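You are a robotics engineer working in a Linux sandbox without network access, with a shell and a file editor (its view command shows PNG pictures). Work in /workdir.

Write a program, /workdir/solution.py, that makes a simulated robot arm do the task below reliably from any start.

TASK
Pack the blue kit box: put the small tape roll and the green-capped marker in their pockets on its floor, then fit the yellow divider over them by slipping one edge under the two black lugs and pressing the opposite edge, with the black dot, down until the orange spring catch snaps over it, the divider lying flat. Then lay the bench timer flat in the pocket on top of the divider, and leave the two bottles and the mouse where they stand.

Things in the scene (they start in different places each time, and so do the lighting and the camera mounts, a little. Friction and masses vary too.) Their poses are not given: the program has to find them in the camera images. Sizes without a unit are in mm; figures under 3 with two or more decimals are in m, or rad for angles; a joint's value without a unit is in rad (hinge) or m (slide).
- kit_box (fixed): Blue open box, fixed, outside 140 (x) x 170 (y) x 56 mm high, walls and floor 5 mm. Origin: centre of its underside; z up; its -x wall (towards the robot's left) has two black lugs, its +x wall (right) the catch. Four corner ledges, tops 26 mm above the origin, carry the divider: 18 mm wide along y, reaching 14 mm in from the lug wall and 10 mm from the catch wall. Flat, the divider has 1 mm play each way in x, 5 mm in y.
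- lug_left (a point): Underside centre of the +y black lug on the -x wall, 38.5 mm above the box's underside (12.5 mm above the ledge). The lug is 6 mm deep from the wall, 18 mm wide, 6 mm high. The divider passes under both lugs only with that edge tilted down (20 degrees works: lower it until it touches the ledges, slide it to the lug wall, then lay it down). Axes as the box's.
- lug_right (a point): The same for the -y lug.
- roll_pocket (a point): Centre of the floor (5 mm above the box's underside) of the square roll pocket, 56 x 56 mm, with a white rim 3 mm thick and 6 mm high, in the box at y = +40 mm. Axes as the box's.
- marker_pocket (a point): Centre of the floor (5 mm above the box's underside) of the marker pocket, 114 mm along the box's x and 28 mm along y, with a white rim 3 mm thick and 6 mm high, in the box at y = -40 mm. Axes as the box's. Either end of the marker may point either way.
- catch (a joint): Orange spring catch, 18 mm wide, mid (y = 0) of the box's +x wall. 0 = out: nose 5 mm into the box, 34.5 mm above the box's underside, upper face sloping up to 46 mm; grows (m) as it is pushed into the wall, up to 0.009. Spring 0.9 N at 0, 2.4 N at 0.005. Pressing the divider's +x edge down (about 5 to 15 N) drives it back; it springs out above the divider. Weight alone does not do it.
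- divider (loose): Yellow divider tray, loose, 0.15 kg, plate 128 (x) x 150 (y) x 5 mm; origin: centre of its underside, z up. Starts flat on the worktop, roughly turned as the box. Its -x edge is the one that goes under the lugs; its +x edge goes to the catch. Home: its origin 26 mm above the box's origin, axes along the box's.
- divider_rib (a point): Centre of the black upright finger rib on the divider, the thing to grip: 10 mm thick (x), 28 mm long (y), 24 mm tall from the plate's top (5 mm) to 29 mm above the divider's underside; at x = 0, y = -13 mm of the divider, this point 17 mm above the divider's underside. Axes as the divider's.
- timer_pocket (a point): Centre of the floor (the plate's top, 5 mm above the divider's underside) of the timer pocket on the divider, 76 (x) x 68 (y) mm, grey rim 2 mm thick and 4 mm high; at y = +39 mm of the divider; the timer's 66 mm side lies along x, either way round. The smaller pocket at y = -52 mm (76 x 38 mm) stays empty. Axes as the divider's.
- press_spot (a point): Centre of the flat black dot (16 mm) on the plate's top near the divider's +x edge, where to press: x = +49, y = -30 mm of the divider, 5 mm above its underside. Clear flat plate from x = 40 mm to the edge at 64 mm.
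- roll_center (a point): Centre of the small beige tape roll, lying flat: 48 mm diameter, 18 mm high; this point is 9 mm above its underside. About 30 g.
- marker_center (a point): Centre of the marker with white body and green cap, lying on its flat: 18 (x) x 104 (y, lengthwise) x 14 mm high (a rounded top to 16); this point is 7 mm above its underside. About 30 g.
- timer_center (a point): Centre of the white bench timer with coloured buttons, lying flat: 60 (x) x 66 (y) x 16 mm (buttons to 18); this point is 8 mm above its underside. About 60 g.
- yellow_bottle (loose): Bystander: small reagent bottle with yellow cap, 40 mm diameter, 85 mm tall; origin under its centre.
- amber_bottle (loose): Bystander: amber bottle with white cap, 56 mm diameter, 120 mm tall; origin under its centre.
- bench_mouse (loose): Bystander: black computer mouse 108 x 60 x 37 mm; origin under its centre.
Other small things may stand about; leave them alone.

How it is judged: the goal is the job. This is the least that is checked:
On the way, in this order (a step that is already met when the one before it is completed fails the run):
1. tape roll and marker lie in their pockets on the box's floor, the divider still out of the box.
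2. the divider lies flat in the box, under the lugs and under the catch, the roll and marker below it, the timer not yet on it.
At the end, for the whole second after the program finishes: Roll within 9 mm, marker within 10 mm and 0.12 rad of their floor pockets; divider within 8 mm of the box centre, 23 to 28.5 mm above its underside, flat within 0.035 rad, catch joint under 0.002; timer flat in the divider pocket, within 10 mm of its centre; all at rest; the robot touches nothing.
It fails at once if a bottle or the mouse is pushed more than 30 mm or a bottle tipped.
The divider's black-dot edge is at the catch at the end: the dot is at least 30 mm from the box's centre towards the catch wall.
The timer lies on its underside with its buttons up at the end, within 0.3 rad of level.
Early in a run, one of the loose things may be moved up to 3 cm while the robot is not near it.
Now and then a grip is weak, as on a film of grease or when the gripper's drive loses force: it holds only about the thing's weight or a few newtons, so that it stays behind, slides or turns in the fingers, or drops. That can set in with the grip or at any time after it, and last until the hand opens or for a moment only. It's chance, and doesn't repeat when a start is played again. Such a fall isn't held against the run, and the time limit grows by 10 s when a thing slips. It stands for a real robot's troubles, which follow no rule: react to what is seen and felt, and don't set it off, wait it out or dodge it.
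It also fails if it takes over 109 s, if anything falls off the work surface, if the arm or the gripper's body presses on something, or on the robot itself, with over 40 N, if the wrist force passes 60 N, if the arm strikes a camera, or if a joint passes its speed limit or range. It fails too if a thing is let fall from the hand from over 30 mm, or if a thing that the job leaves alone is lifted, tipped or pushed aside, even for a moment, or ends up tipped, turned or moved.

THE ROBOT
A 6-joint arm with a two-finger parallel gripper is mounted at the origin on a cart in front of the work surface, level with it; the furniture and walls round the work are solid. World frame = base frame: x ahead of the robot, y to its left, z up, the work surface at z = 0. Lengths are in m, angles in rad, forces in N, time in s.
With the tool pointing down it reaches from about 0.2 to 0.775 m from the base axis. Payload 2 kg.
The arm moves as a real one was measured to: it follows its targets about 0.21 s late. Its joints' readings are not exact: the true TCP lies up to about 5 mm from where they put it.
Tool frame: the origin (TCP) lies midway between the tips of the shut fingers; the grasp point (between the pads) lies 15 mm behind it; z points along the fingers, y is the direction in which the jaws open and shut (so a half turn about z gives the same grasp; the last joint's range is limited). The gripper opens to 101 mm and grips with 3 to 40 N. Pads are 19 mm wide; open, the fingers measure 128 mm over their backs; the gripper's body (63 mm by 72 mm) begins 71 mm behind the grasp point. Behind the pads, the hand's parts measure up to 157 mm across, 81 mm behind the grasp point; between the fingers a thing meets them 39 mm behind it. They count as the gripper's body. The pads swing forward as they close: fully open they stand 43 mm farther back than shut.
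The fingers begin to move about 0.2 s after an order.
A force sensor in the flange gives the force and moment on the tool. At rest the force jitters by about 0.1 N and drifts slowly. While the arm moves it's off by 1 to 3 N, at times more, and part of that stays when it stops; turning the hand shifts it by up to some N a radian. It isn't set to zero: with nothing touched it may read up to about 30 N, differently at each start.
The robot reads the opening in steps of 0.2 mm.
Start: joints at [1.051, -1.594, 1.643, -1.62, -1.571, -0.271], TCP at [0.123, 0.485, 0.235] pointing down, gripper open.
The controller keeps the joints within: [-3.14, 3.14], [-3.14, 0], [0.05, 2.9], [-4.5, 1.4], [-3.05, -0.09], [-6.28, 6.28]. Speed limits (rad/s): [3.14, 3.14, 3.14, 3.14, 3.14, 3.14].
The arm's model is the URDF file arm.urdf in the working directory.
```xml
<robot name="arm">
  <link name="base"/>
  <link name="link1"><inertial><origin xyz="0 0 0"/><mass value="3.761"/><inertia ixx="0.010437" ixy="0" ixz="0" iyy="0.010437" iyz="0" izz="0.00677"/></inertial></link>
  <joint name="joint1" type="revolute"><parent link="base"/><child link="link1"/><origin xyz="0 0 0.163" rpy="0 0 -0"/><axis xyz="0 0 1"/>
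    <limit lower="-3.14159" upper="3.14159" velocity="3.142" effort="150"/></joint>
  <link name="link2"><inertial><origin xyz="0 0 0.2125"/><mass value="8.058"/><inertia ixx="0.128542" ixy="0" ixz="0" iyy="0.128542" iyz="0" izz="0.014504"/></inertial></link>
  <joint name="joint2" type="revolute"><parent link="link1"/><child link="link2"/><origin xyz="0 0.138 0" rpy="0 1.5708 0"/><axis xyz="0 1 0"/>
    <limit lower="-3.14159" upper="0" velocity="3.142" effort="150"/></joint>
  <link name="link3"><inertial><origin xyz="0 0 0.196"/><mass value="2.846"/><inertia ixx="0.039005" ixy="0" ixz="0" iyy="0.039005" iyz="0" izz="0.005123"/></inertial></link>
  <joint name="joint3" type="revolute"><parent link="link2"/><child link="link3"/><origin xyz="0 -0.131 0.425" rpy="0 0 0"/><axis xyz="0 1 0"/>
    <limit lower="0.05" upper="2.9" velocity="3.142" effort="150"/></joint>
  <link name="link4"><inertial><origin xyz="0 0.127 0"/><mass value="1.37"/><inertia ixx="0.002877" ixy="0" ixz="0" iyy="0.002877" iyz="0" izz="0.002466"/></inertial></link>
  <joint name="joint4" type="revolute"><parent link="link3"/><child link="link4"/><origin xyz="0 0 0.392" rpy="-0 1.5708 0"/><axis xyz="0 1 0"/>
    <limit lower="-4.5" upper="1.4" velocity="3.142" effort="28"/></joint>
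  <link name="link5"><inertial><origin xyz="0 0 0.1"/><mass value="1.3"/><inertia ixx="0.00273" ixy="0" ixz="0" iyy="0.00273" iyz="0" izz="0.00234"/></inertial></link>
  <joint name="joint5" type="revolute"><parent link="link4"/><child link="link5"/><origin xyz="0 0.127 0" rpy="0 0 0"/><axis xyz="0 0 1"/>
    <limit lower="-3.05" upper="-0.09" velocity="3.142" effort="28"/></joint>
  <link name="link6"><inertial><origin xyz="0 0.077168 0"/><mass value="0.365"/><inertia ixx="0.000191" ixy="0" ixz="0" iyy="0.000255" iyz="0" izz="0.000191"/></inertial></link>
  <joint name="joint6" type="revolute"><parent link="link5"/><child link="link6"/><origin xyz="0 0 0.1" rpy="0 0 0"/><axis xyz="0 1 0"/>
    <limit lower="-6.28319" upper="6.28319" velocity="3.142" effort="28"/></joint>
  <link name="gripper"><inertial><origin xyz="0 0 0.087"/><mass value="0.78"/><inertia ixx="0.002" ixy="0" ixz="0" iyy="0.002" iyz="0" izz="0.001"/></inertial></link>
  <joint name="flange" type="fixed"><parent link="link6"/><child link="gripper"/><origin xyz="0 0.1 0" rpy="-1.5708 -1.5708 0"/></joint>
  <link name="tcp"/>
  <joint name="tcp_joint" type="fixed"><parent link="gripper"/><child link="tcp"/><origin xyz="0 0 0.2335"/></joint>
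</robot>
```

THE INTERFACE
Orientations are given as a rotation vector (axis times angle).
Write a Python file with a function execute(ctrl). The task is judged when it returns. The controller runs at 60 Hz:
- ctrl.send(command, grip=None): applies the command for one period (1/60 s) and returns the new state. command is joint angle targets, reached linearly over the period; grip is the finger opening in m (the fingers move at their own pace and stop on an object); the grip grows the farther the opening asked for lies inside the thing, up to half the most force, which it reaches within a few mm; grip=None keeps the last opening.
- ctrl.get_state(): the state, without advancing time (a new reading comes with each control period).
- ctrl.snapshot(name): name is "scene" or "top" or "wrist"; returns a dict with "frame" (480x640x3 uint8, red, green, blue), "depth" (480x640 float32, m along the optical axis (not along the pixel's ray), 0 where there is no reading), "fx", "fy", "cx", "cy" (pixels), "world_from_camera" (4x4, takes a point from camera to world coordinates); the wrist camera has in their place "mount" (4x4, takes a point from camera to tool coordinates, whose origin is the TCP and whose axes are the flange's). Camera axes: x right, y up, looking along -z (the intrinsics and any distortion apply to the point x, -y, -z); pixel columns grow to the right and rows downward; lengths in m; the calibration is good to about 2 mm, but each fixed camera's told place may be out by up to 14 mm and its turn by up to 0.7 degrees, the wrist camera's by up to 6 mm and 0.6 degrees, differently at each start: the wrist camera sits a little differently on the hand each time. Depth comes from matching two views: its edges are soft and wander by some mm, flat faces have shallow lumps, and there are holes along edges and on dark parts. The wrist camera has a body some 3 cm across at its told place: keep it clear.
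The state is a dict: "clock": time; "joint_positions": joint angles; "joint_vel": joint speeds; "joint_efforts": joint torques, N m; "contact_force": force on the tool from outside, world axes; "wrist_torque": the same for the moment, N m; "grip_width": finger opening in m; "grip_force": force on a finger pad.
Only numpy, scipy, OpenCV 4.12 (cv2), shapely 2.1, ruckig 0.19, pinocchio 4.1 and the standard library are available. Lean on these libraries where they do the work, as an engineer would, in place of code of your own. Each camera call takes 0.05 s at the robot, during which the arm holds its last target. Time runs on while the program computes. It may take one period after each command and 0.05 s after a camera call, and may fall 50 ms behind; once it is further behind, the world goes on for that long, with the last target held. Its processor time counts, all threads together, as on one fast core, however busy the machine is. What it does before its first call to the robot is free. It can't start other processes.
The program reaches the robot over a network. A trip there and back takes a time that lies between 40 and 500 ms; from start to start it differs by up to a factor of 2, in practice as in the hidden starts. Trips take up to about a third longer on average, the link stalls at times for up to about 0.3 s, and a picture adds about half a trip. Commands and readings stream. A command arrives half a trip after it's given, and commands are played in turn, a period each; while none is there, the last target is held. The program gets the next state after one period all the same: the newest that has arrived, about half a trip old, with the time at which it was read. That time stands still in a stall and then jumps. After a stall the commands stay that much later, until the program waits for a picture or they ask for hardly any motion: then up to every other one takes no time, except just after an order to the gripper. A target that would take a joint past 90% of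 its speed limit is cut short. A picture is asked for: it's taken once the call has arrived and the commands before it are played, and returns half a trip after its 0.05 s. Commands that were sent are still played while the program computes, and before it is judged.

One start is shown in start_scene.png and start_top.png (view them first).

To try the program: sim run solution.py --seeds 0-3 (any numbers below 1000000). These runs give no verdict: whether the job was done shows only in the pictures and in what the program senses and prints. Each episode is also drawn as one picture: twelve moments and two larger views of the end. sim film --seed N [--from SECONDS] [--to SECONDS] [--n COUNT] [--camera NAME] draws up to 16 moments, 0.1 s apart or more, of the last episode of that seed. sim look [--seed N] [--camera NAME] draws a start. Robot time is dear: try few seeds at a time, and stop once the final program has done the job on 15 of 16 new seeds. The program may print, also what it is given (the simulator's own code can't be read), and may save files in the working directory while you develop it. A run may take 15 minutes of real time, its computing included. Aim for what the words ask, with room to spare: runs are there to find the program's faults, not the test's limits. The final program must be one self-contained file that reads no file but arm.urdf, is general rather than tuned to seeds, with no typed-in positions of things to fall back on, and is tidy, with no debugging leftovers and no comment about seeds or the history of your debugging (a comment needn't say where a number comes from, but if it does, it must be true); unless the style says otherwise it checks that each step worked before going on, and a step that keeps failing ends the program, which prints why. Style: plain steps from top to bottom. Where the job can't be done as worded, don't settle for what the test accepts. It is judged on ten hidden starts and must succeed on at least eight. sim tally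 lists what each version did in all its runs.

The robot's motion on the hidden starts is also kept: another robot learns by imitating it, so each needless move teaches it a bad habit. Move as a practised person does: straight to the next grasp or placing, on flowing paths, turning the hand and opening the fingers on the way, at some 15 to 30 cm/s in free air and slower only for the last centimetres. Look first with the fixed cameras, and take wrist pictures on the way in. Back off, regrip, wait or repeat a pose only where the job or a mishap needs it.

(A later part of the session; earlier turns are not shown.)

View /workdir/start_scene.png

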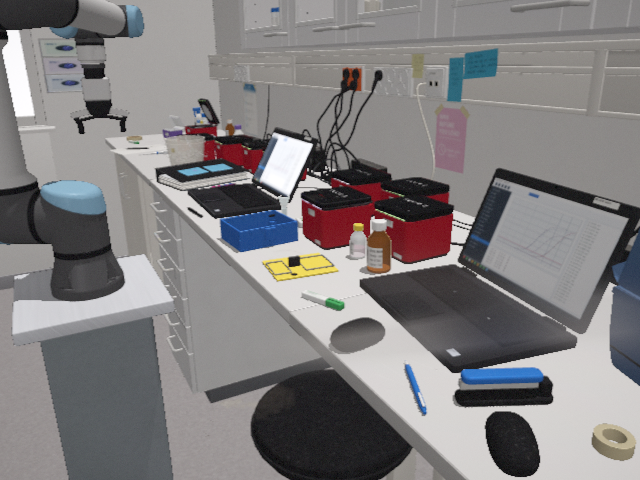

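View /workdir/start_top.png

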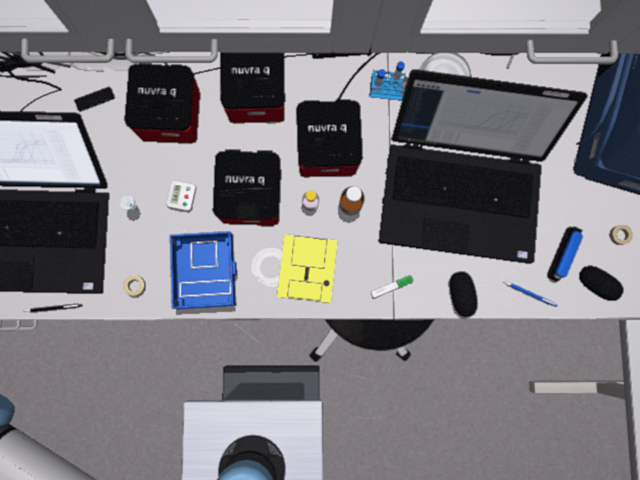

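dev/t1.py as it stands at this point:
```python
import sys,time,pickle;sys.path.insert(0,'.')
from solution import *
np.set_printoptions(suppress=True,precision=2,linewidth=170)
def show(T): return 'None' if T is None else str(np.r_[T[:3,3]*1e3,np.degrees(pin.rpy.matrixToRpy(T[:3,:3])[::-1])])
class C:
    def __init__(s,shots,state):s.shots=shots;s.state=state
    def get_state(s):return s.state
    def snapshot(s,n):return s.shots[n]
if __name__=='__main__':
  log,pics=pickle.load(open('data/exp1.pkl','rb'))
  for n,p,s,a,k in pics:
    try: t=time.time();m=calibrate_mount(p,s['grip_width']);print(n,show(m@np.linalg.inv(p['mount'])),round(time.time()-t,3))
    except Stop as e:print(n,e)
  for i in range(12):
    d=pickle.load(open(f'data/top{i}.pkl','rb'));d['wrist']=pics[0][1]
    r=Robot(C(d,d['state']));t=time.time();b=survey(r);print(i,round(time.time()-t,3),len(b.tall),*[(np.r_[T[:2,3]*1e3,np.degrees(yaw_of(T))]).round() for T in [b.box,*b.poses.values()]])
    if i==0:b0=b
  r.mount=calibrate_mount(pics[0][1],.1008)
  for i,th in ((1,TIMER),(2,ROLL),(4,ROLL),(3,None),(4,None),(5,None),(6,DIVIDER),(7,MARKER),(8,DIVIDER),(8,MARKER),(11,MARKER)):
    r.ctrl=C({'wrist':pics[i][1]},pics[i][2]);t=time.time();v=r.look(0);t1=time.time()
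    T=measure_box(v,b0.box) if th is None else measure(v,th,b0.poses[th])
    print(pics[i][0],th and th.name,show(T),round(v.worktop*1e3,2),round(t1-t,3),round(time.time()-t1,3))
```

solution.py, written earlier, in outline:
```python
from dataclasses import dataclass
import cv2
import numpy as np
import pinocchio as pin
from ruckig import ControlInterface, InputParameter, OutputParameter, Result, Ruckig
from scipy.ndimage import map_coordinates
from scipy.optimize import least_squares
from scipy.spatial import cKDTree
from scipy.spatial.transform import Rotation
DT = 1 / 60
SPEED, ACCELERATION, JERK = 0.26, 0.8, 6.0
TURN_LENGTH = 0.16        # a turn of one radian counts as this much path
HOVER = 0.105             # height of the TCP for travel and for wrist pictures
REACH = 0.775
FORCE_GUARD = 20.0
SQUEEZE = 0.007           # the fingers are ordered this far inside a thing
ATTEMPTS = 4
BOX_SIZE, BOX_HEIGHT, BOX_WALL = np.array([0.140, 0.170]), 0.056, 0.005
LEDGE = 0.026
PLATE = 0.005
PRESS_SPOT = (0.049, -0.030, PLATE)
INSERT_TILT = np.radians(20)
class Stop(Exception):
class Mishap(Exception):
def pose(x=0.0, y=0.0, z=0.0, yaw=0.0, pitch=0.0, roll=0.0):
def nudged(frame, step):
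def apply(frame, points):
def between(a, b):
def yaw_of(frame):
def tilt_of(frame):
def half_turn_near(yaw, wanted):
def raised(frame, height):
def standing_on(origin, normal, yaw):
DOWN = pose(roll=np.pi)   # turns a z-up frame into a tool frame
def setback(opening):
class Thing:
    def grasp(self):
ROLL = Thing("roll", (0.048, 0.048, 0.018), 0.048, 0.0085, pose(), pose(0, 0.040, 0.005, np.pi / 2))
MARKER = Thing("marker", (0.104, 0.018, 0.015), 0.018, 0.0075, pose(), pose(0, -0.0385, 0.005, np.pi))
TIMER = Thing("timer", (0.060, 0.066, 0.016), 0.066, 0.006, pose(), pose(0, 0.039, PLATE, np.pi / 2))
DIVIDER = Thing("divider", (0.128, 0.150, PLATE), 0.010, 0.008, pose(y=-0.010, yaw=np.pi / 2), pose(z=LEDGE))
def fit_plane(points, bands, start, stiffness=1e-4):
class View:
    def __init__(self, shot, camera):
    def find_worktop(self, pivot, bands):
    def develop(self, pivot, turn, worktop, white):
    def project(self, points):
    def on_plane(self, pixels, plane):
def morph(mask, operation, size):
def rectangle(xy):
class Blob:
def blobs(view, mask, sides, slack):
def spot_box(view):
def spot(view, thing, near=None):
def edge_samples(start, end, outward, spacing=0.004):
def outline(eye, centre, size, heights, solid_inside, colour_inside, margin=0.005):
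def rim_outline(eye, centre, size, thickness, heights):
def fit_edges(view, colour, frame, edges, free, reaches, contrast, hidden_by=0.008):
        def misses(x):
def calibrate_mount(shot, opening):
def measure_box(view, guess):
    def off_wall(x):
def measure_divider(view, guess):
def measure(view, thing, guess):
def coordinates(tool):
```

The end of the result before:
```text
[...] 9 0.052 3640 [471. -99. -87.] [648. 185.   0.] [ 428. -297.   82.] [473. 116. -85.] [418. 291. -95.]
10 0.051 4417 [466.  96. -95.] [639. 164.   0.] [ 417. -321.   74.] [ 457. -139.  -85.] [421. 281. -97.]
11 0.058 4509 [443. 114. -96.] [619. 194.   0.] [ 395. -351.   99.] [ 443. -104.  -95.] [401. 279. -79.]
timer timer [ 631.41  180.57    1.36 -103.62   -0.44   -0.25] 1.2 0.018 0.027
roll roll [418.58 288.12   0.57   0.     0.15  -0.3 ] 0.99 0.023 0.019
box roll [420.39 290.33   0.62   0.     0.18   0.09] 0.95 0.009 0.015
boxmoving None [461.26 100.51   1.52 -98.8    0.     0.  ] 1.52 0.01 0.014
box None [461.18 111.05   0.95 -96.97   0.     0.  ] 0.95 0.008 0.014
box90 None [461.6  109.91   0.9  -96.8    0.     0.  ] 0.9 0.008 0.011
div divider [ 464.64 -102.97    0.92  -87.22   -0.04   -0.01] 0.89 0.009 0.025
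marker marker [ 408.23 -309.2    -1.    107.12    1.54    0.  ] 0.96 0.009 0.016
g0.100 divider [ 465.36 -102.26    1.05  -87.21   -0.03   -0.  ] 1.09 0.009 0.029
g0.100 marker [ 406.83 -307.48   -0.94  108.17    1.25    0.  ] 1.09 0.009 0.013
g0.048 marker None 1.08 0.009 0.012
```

```bash
cd /workdir; cat > dev/t2.py <<'E'
from t1 import *
import solution as S
log,pics=pickle.load(open('data/exp1.pkl','rb'))
d=pickle.load(open(f'data/top0.pkl','rb'));d['wrist']=pics[0][1]
r=Robot(C(d,d['state']));b0=survey(r)
fe=S.fit_edges;ims=[]
def f2(view,col,frame,edges,free,*a):
    T,n=fe(view,col,frame,edges,free,*a);T2,n2=fe(view,col,T,edges,[0,1,2,5],(3,3),*a[1:]);print('   ',n,n2,len(edges),show(T),show(T2))
    im=cv2.resize(view.rgb.astype('u1')[...,::-1],None,fx=2,fy=2,interpolation=cv2.INTER_CUBIC)
    for p in view.project(apply(T,edges[:,:3]))[0]:cv2.circle(im,tuple((p*2+.5).round().astype(int)),1,(0,0,255),-1)
    ims.append(im);return T,n
S.fit_edges=f2
for i,th in ((4,None),(5,None),(6,DIVIDER)):
    r.ctrl=C({'wrist':pics[i][1]},pics[i][2]);v=r.look(0)
    T=measure_box(v,b0.box) if th is None else measure(v,th,b0.poses[th])
calibrate_mount(pics[0][1],.1008)
cv2.imwrite('pics/a.png',np.vstack([np.hstack([ims[0][:800,400:],ims[2][:800,200:1080]]),np.pad(ims[-1][560:900],((0,0),(0,480),(0,0)))]))
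E
OMP_NUM_THREADS=1 PYTHONPATH=dev python3 dev/t2.py
```

View /workdir/pics/a.png

```text
Traceback (most recent call last):
  File "/workdir/dev/t2.py", line 1, in <module>
    from t1 import *
  File "/workdir/dev/t1.py", line 2, in <module>
    from solution import *
  File "/workdir/solution.py", line 9, in <module>
    import cv2
ModuleNotFoundError: No module named 'cv2'
```

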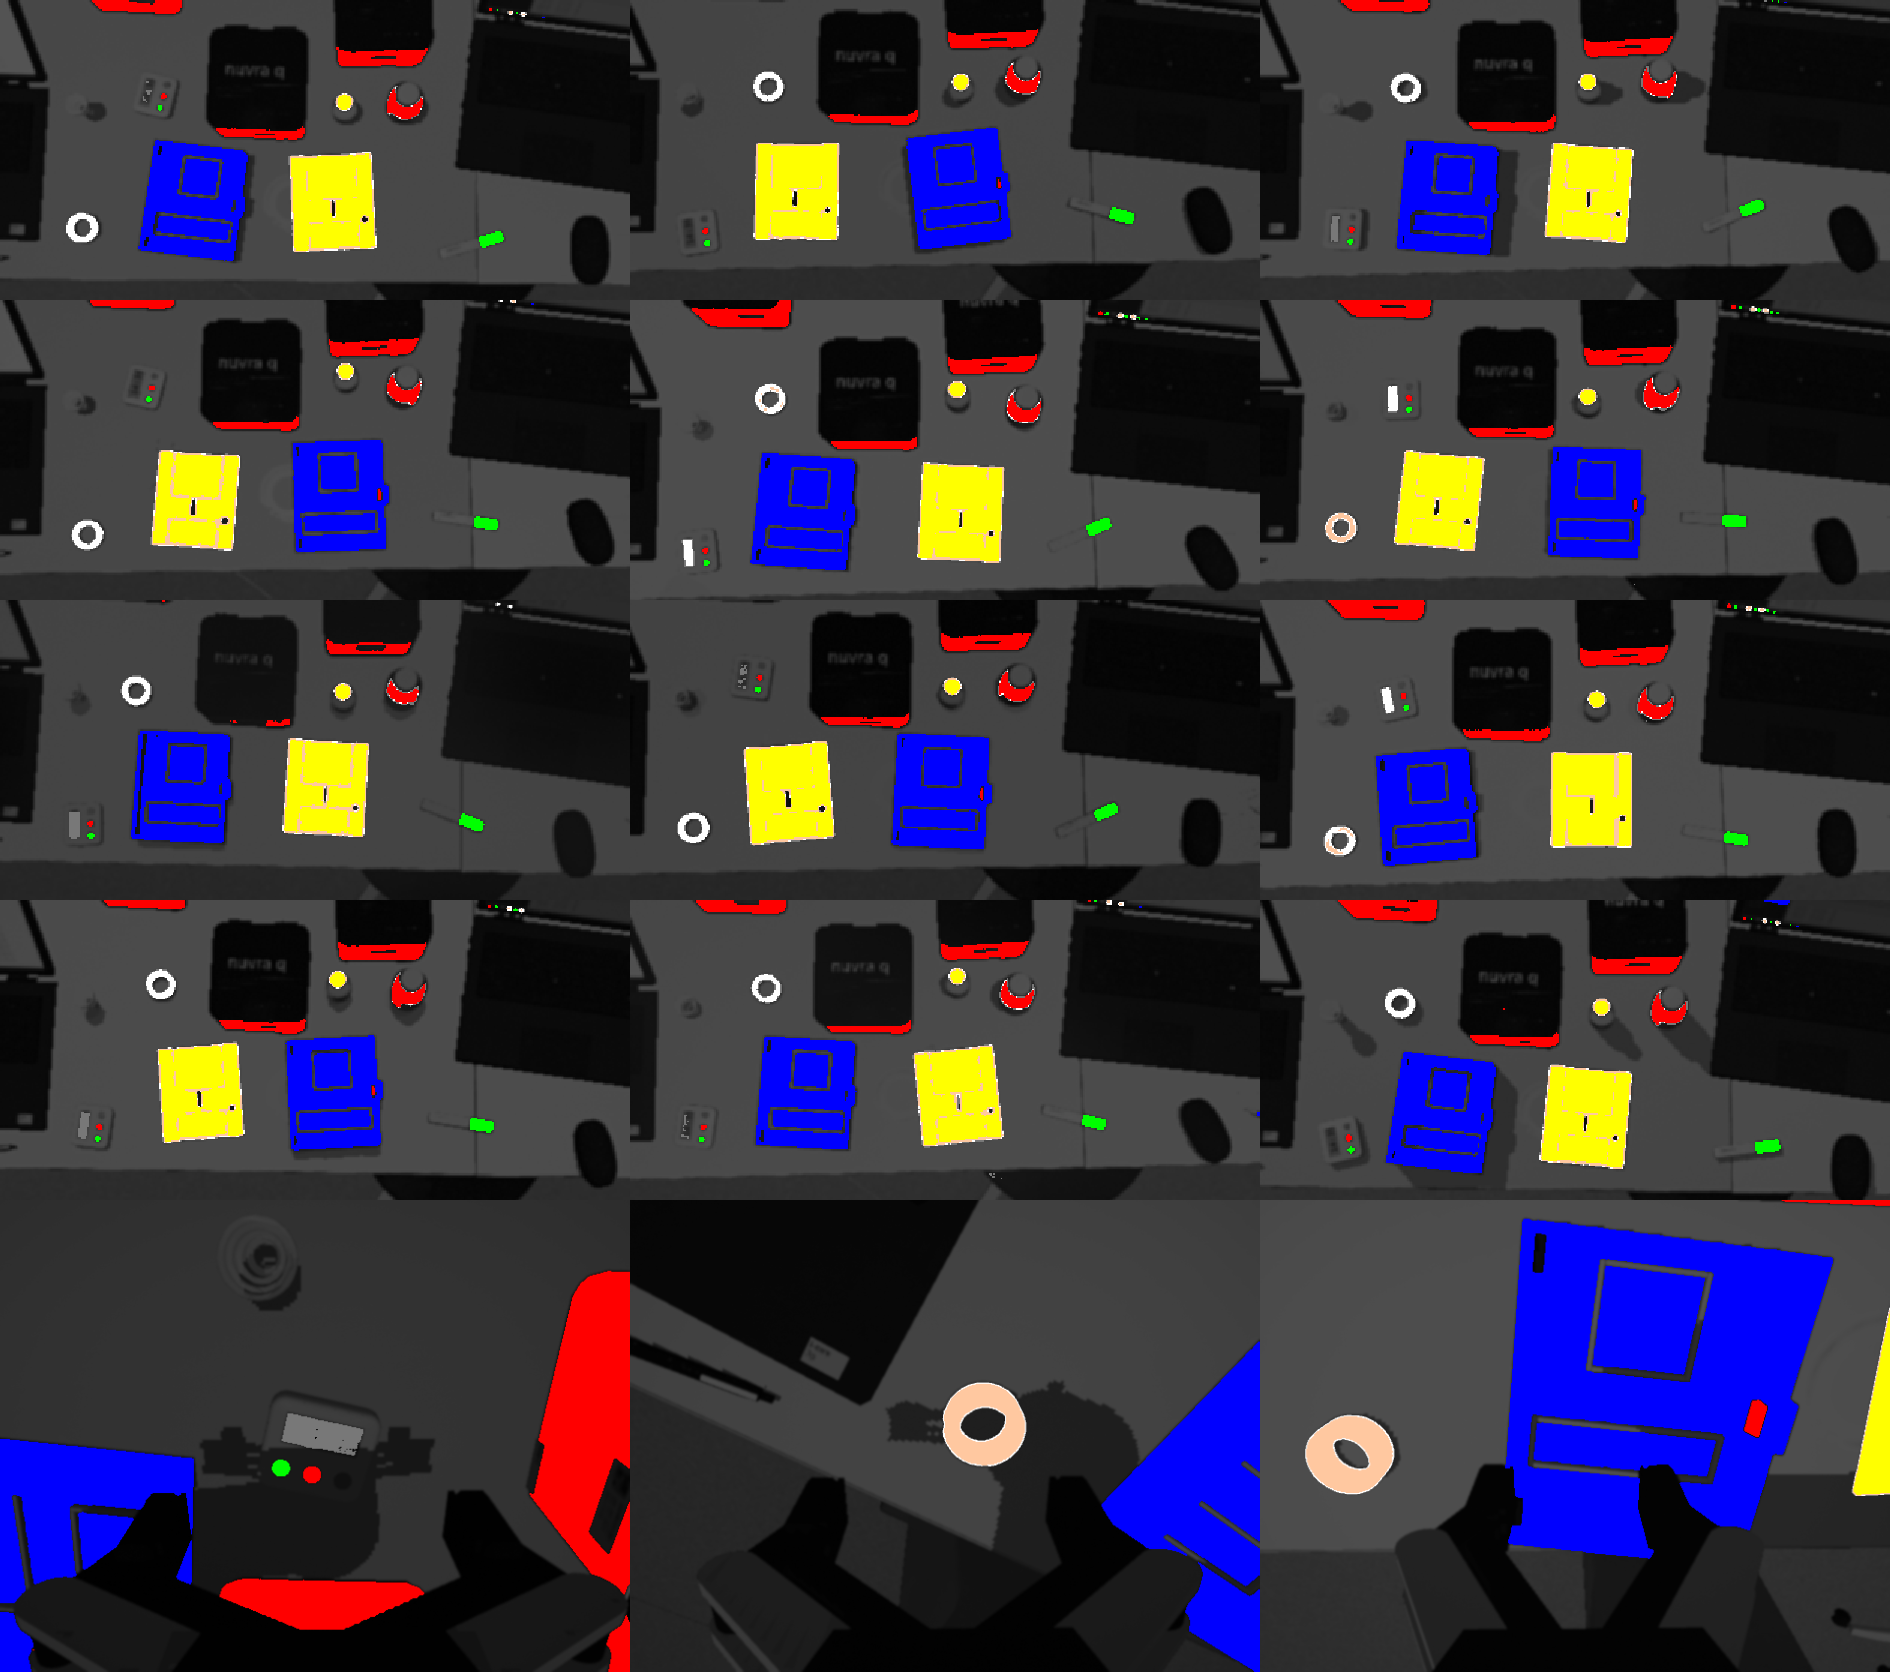

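```bash
cd /workdir; OMP_NUM_THREADS=1 python3 dev/t2.py
```

View /workdir/pics/a.png

```text
    301 302 366 [461.18 111.05   0.94 -96.97   0.     0.  ] [461.13 111.03   0.7  -96.96   0.     0.  ]
    211 213 366 [461.6  109.91   0.9  -96.8    0.     0.  ] [461.57 109.78   0.38 -96.82   0.     0.  ]
    219 215 302 [ 464.68 -102.97    0.92  -87.21   -0.04   -0.01] [ 464.63 -102.98    0.69  -87.2    -0.04   -0.01]
    223 215 302 [ 464.64 -102.97    0.92  -87.21   -0.04   -0.01] [ 464.59 -102.98    0.64  -87.2    -0.04   -0.01]
    74 74 80 [-2.74  0.71 -4.24 -0.36  0.    0.  ] [-2.74  0.71 -4.24 -0.36  0.    0.  ]
```

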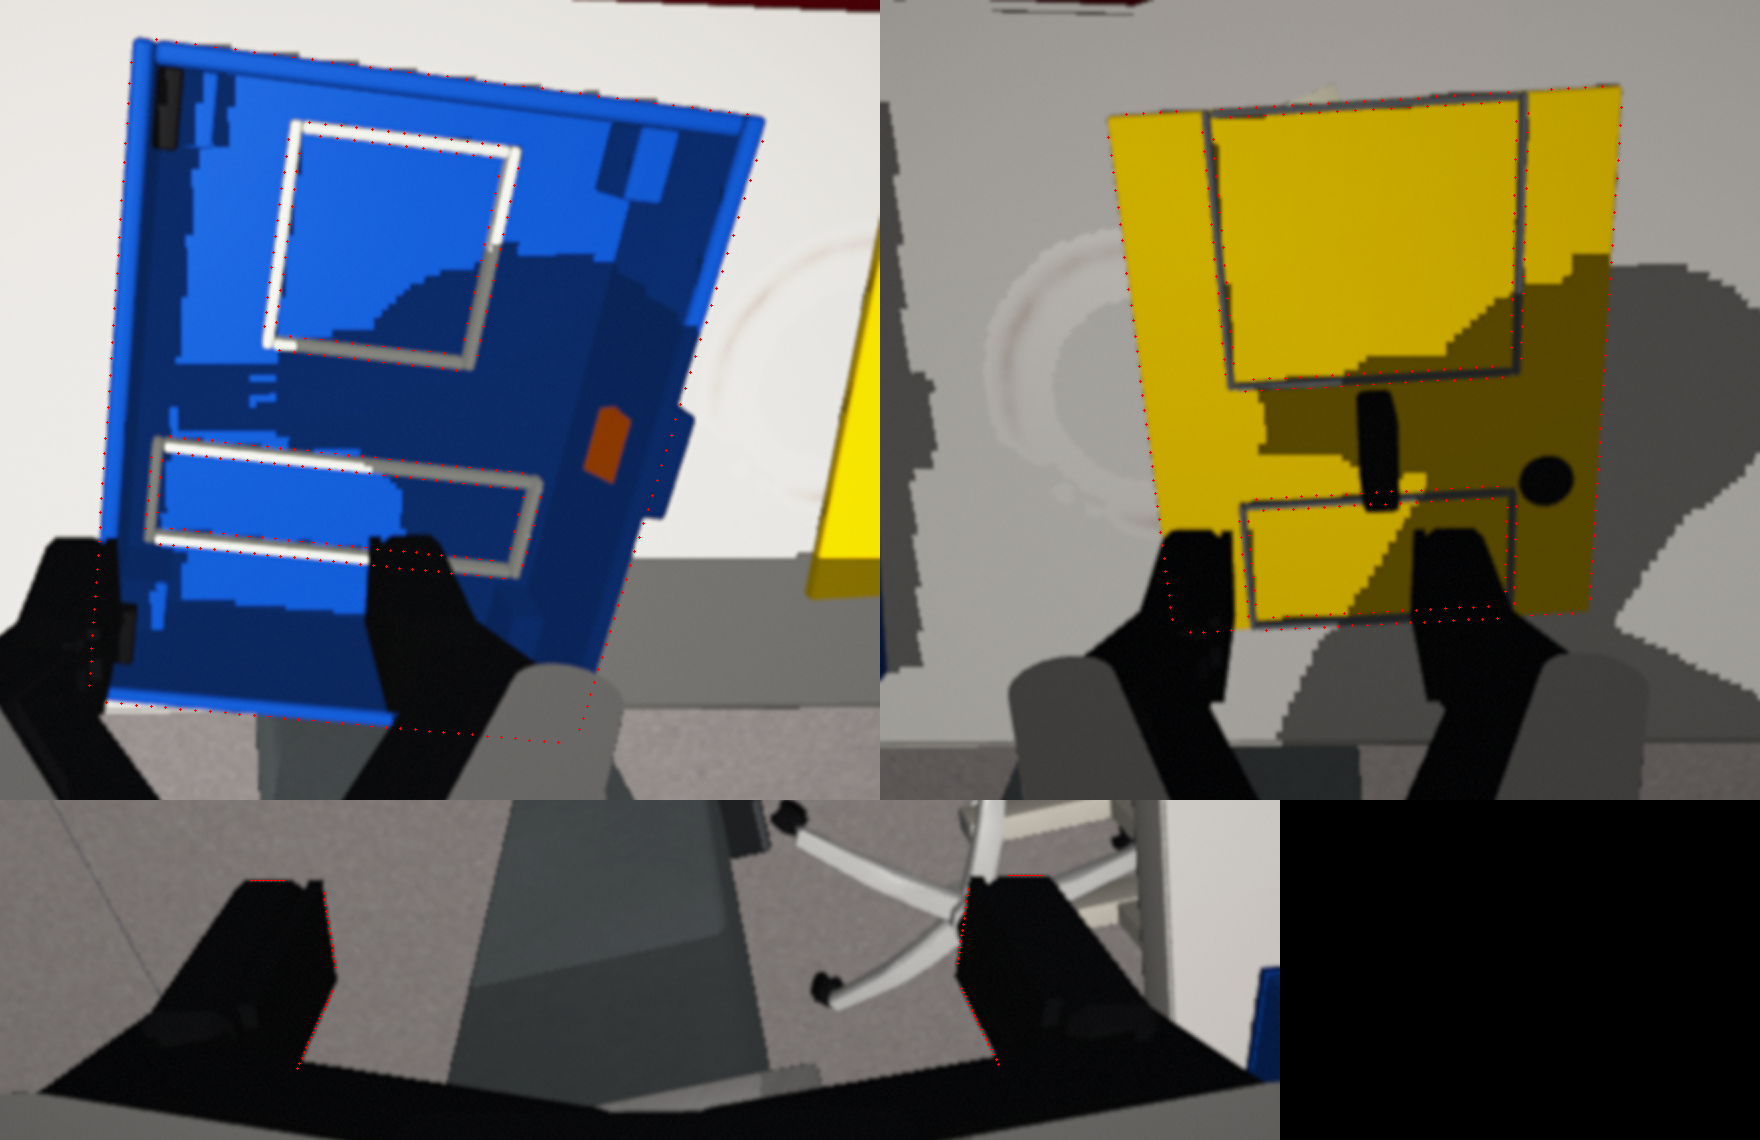

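```bash
cd /workdir; cp solution.py dev/exp2.py; cat >> dev/exp2.py <<'E'

def execute(ctrl):
    robot=Robot(ctrl); m0=ctrl.snapshot('wrist')['mount']; bench=survey(robot)
    print('mount corr',((robot.mount@np.linalg.inv(m0))[:3,3]*1e3).round(2))
    travel(robot,bench,pose(.52,.28,.105,.5)@DOWN,.04,opening=0.0)
    v=robot.look(); print('worktop',v.worktop)
    robot.move([pose(.52,.28,v.worktop+.0035,.5)@DOWN],creep=(.005,.01));robot.wait(.6)
    f0=robot.state['contact_force'][2]
    while robot.state['contact_force'][2]-f0<2.5 and robot.tool[2,3]>v.worktop-.003: robot.send(raised(robot.tool,-.0015/60))
    print('touch above worktop',(robot.sensed()[2,3]-v.worktop)*1e3)
    robot.move([raised(robot.tool,.01)])
E
sim run dev/exp2.py --seeds 1-3
```

```text
seed 1: ran (8.07 s)
  peaks (forces smoothed over 0.04 s; joint_speed as a share of its limit): {'wrist_N': 8.84, 'joint_speed': 0.16}
  printed:
    mount corr [1.97 5.04 3.57]
    worktop 0.0005483616130778773
    touch above worktop 2.666269693346199
seed 2: ran (8.67 s)
  peaks (forces smoothed over 0.04 s; joint_speed as a share of its limit): {'wrist_N': 9.64, 'joint_speed': 0.16}
  printed:
    mount corr [ 4.14 -0.03  2.09]
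    worktop 0.0009532588441435175
    touch above worktop 2.261640978127616
seed 3: ran (9.3 s)
  peaks (forces smoothed over 0.04 s; joint_speed as a share of its limit): {'wrist_N': 7.86, 'joint_speed': 0.16}
  printed:
    mount corr [-0.92  0.89  4.75]
    worktop 0.0024154362812253555
    touch above worktop 0.8117043843862831
seed 1 drawn, picture: /workdir/pics/film_16_1.png
seed 2 drawn, picture: /workdir/pics/film_16_2.png
seed 3 drawn, picture: /workdir/pics/film_16_3.png
3 run
```

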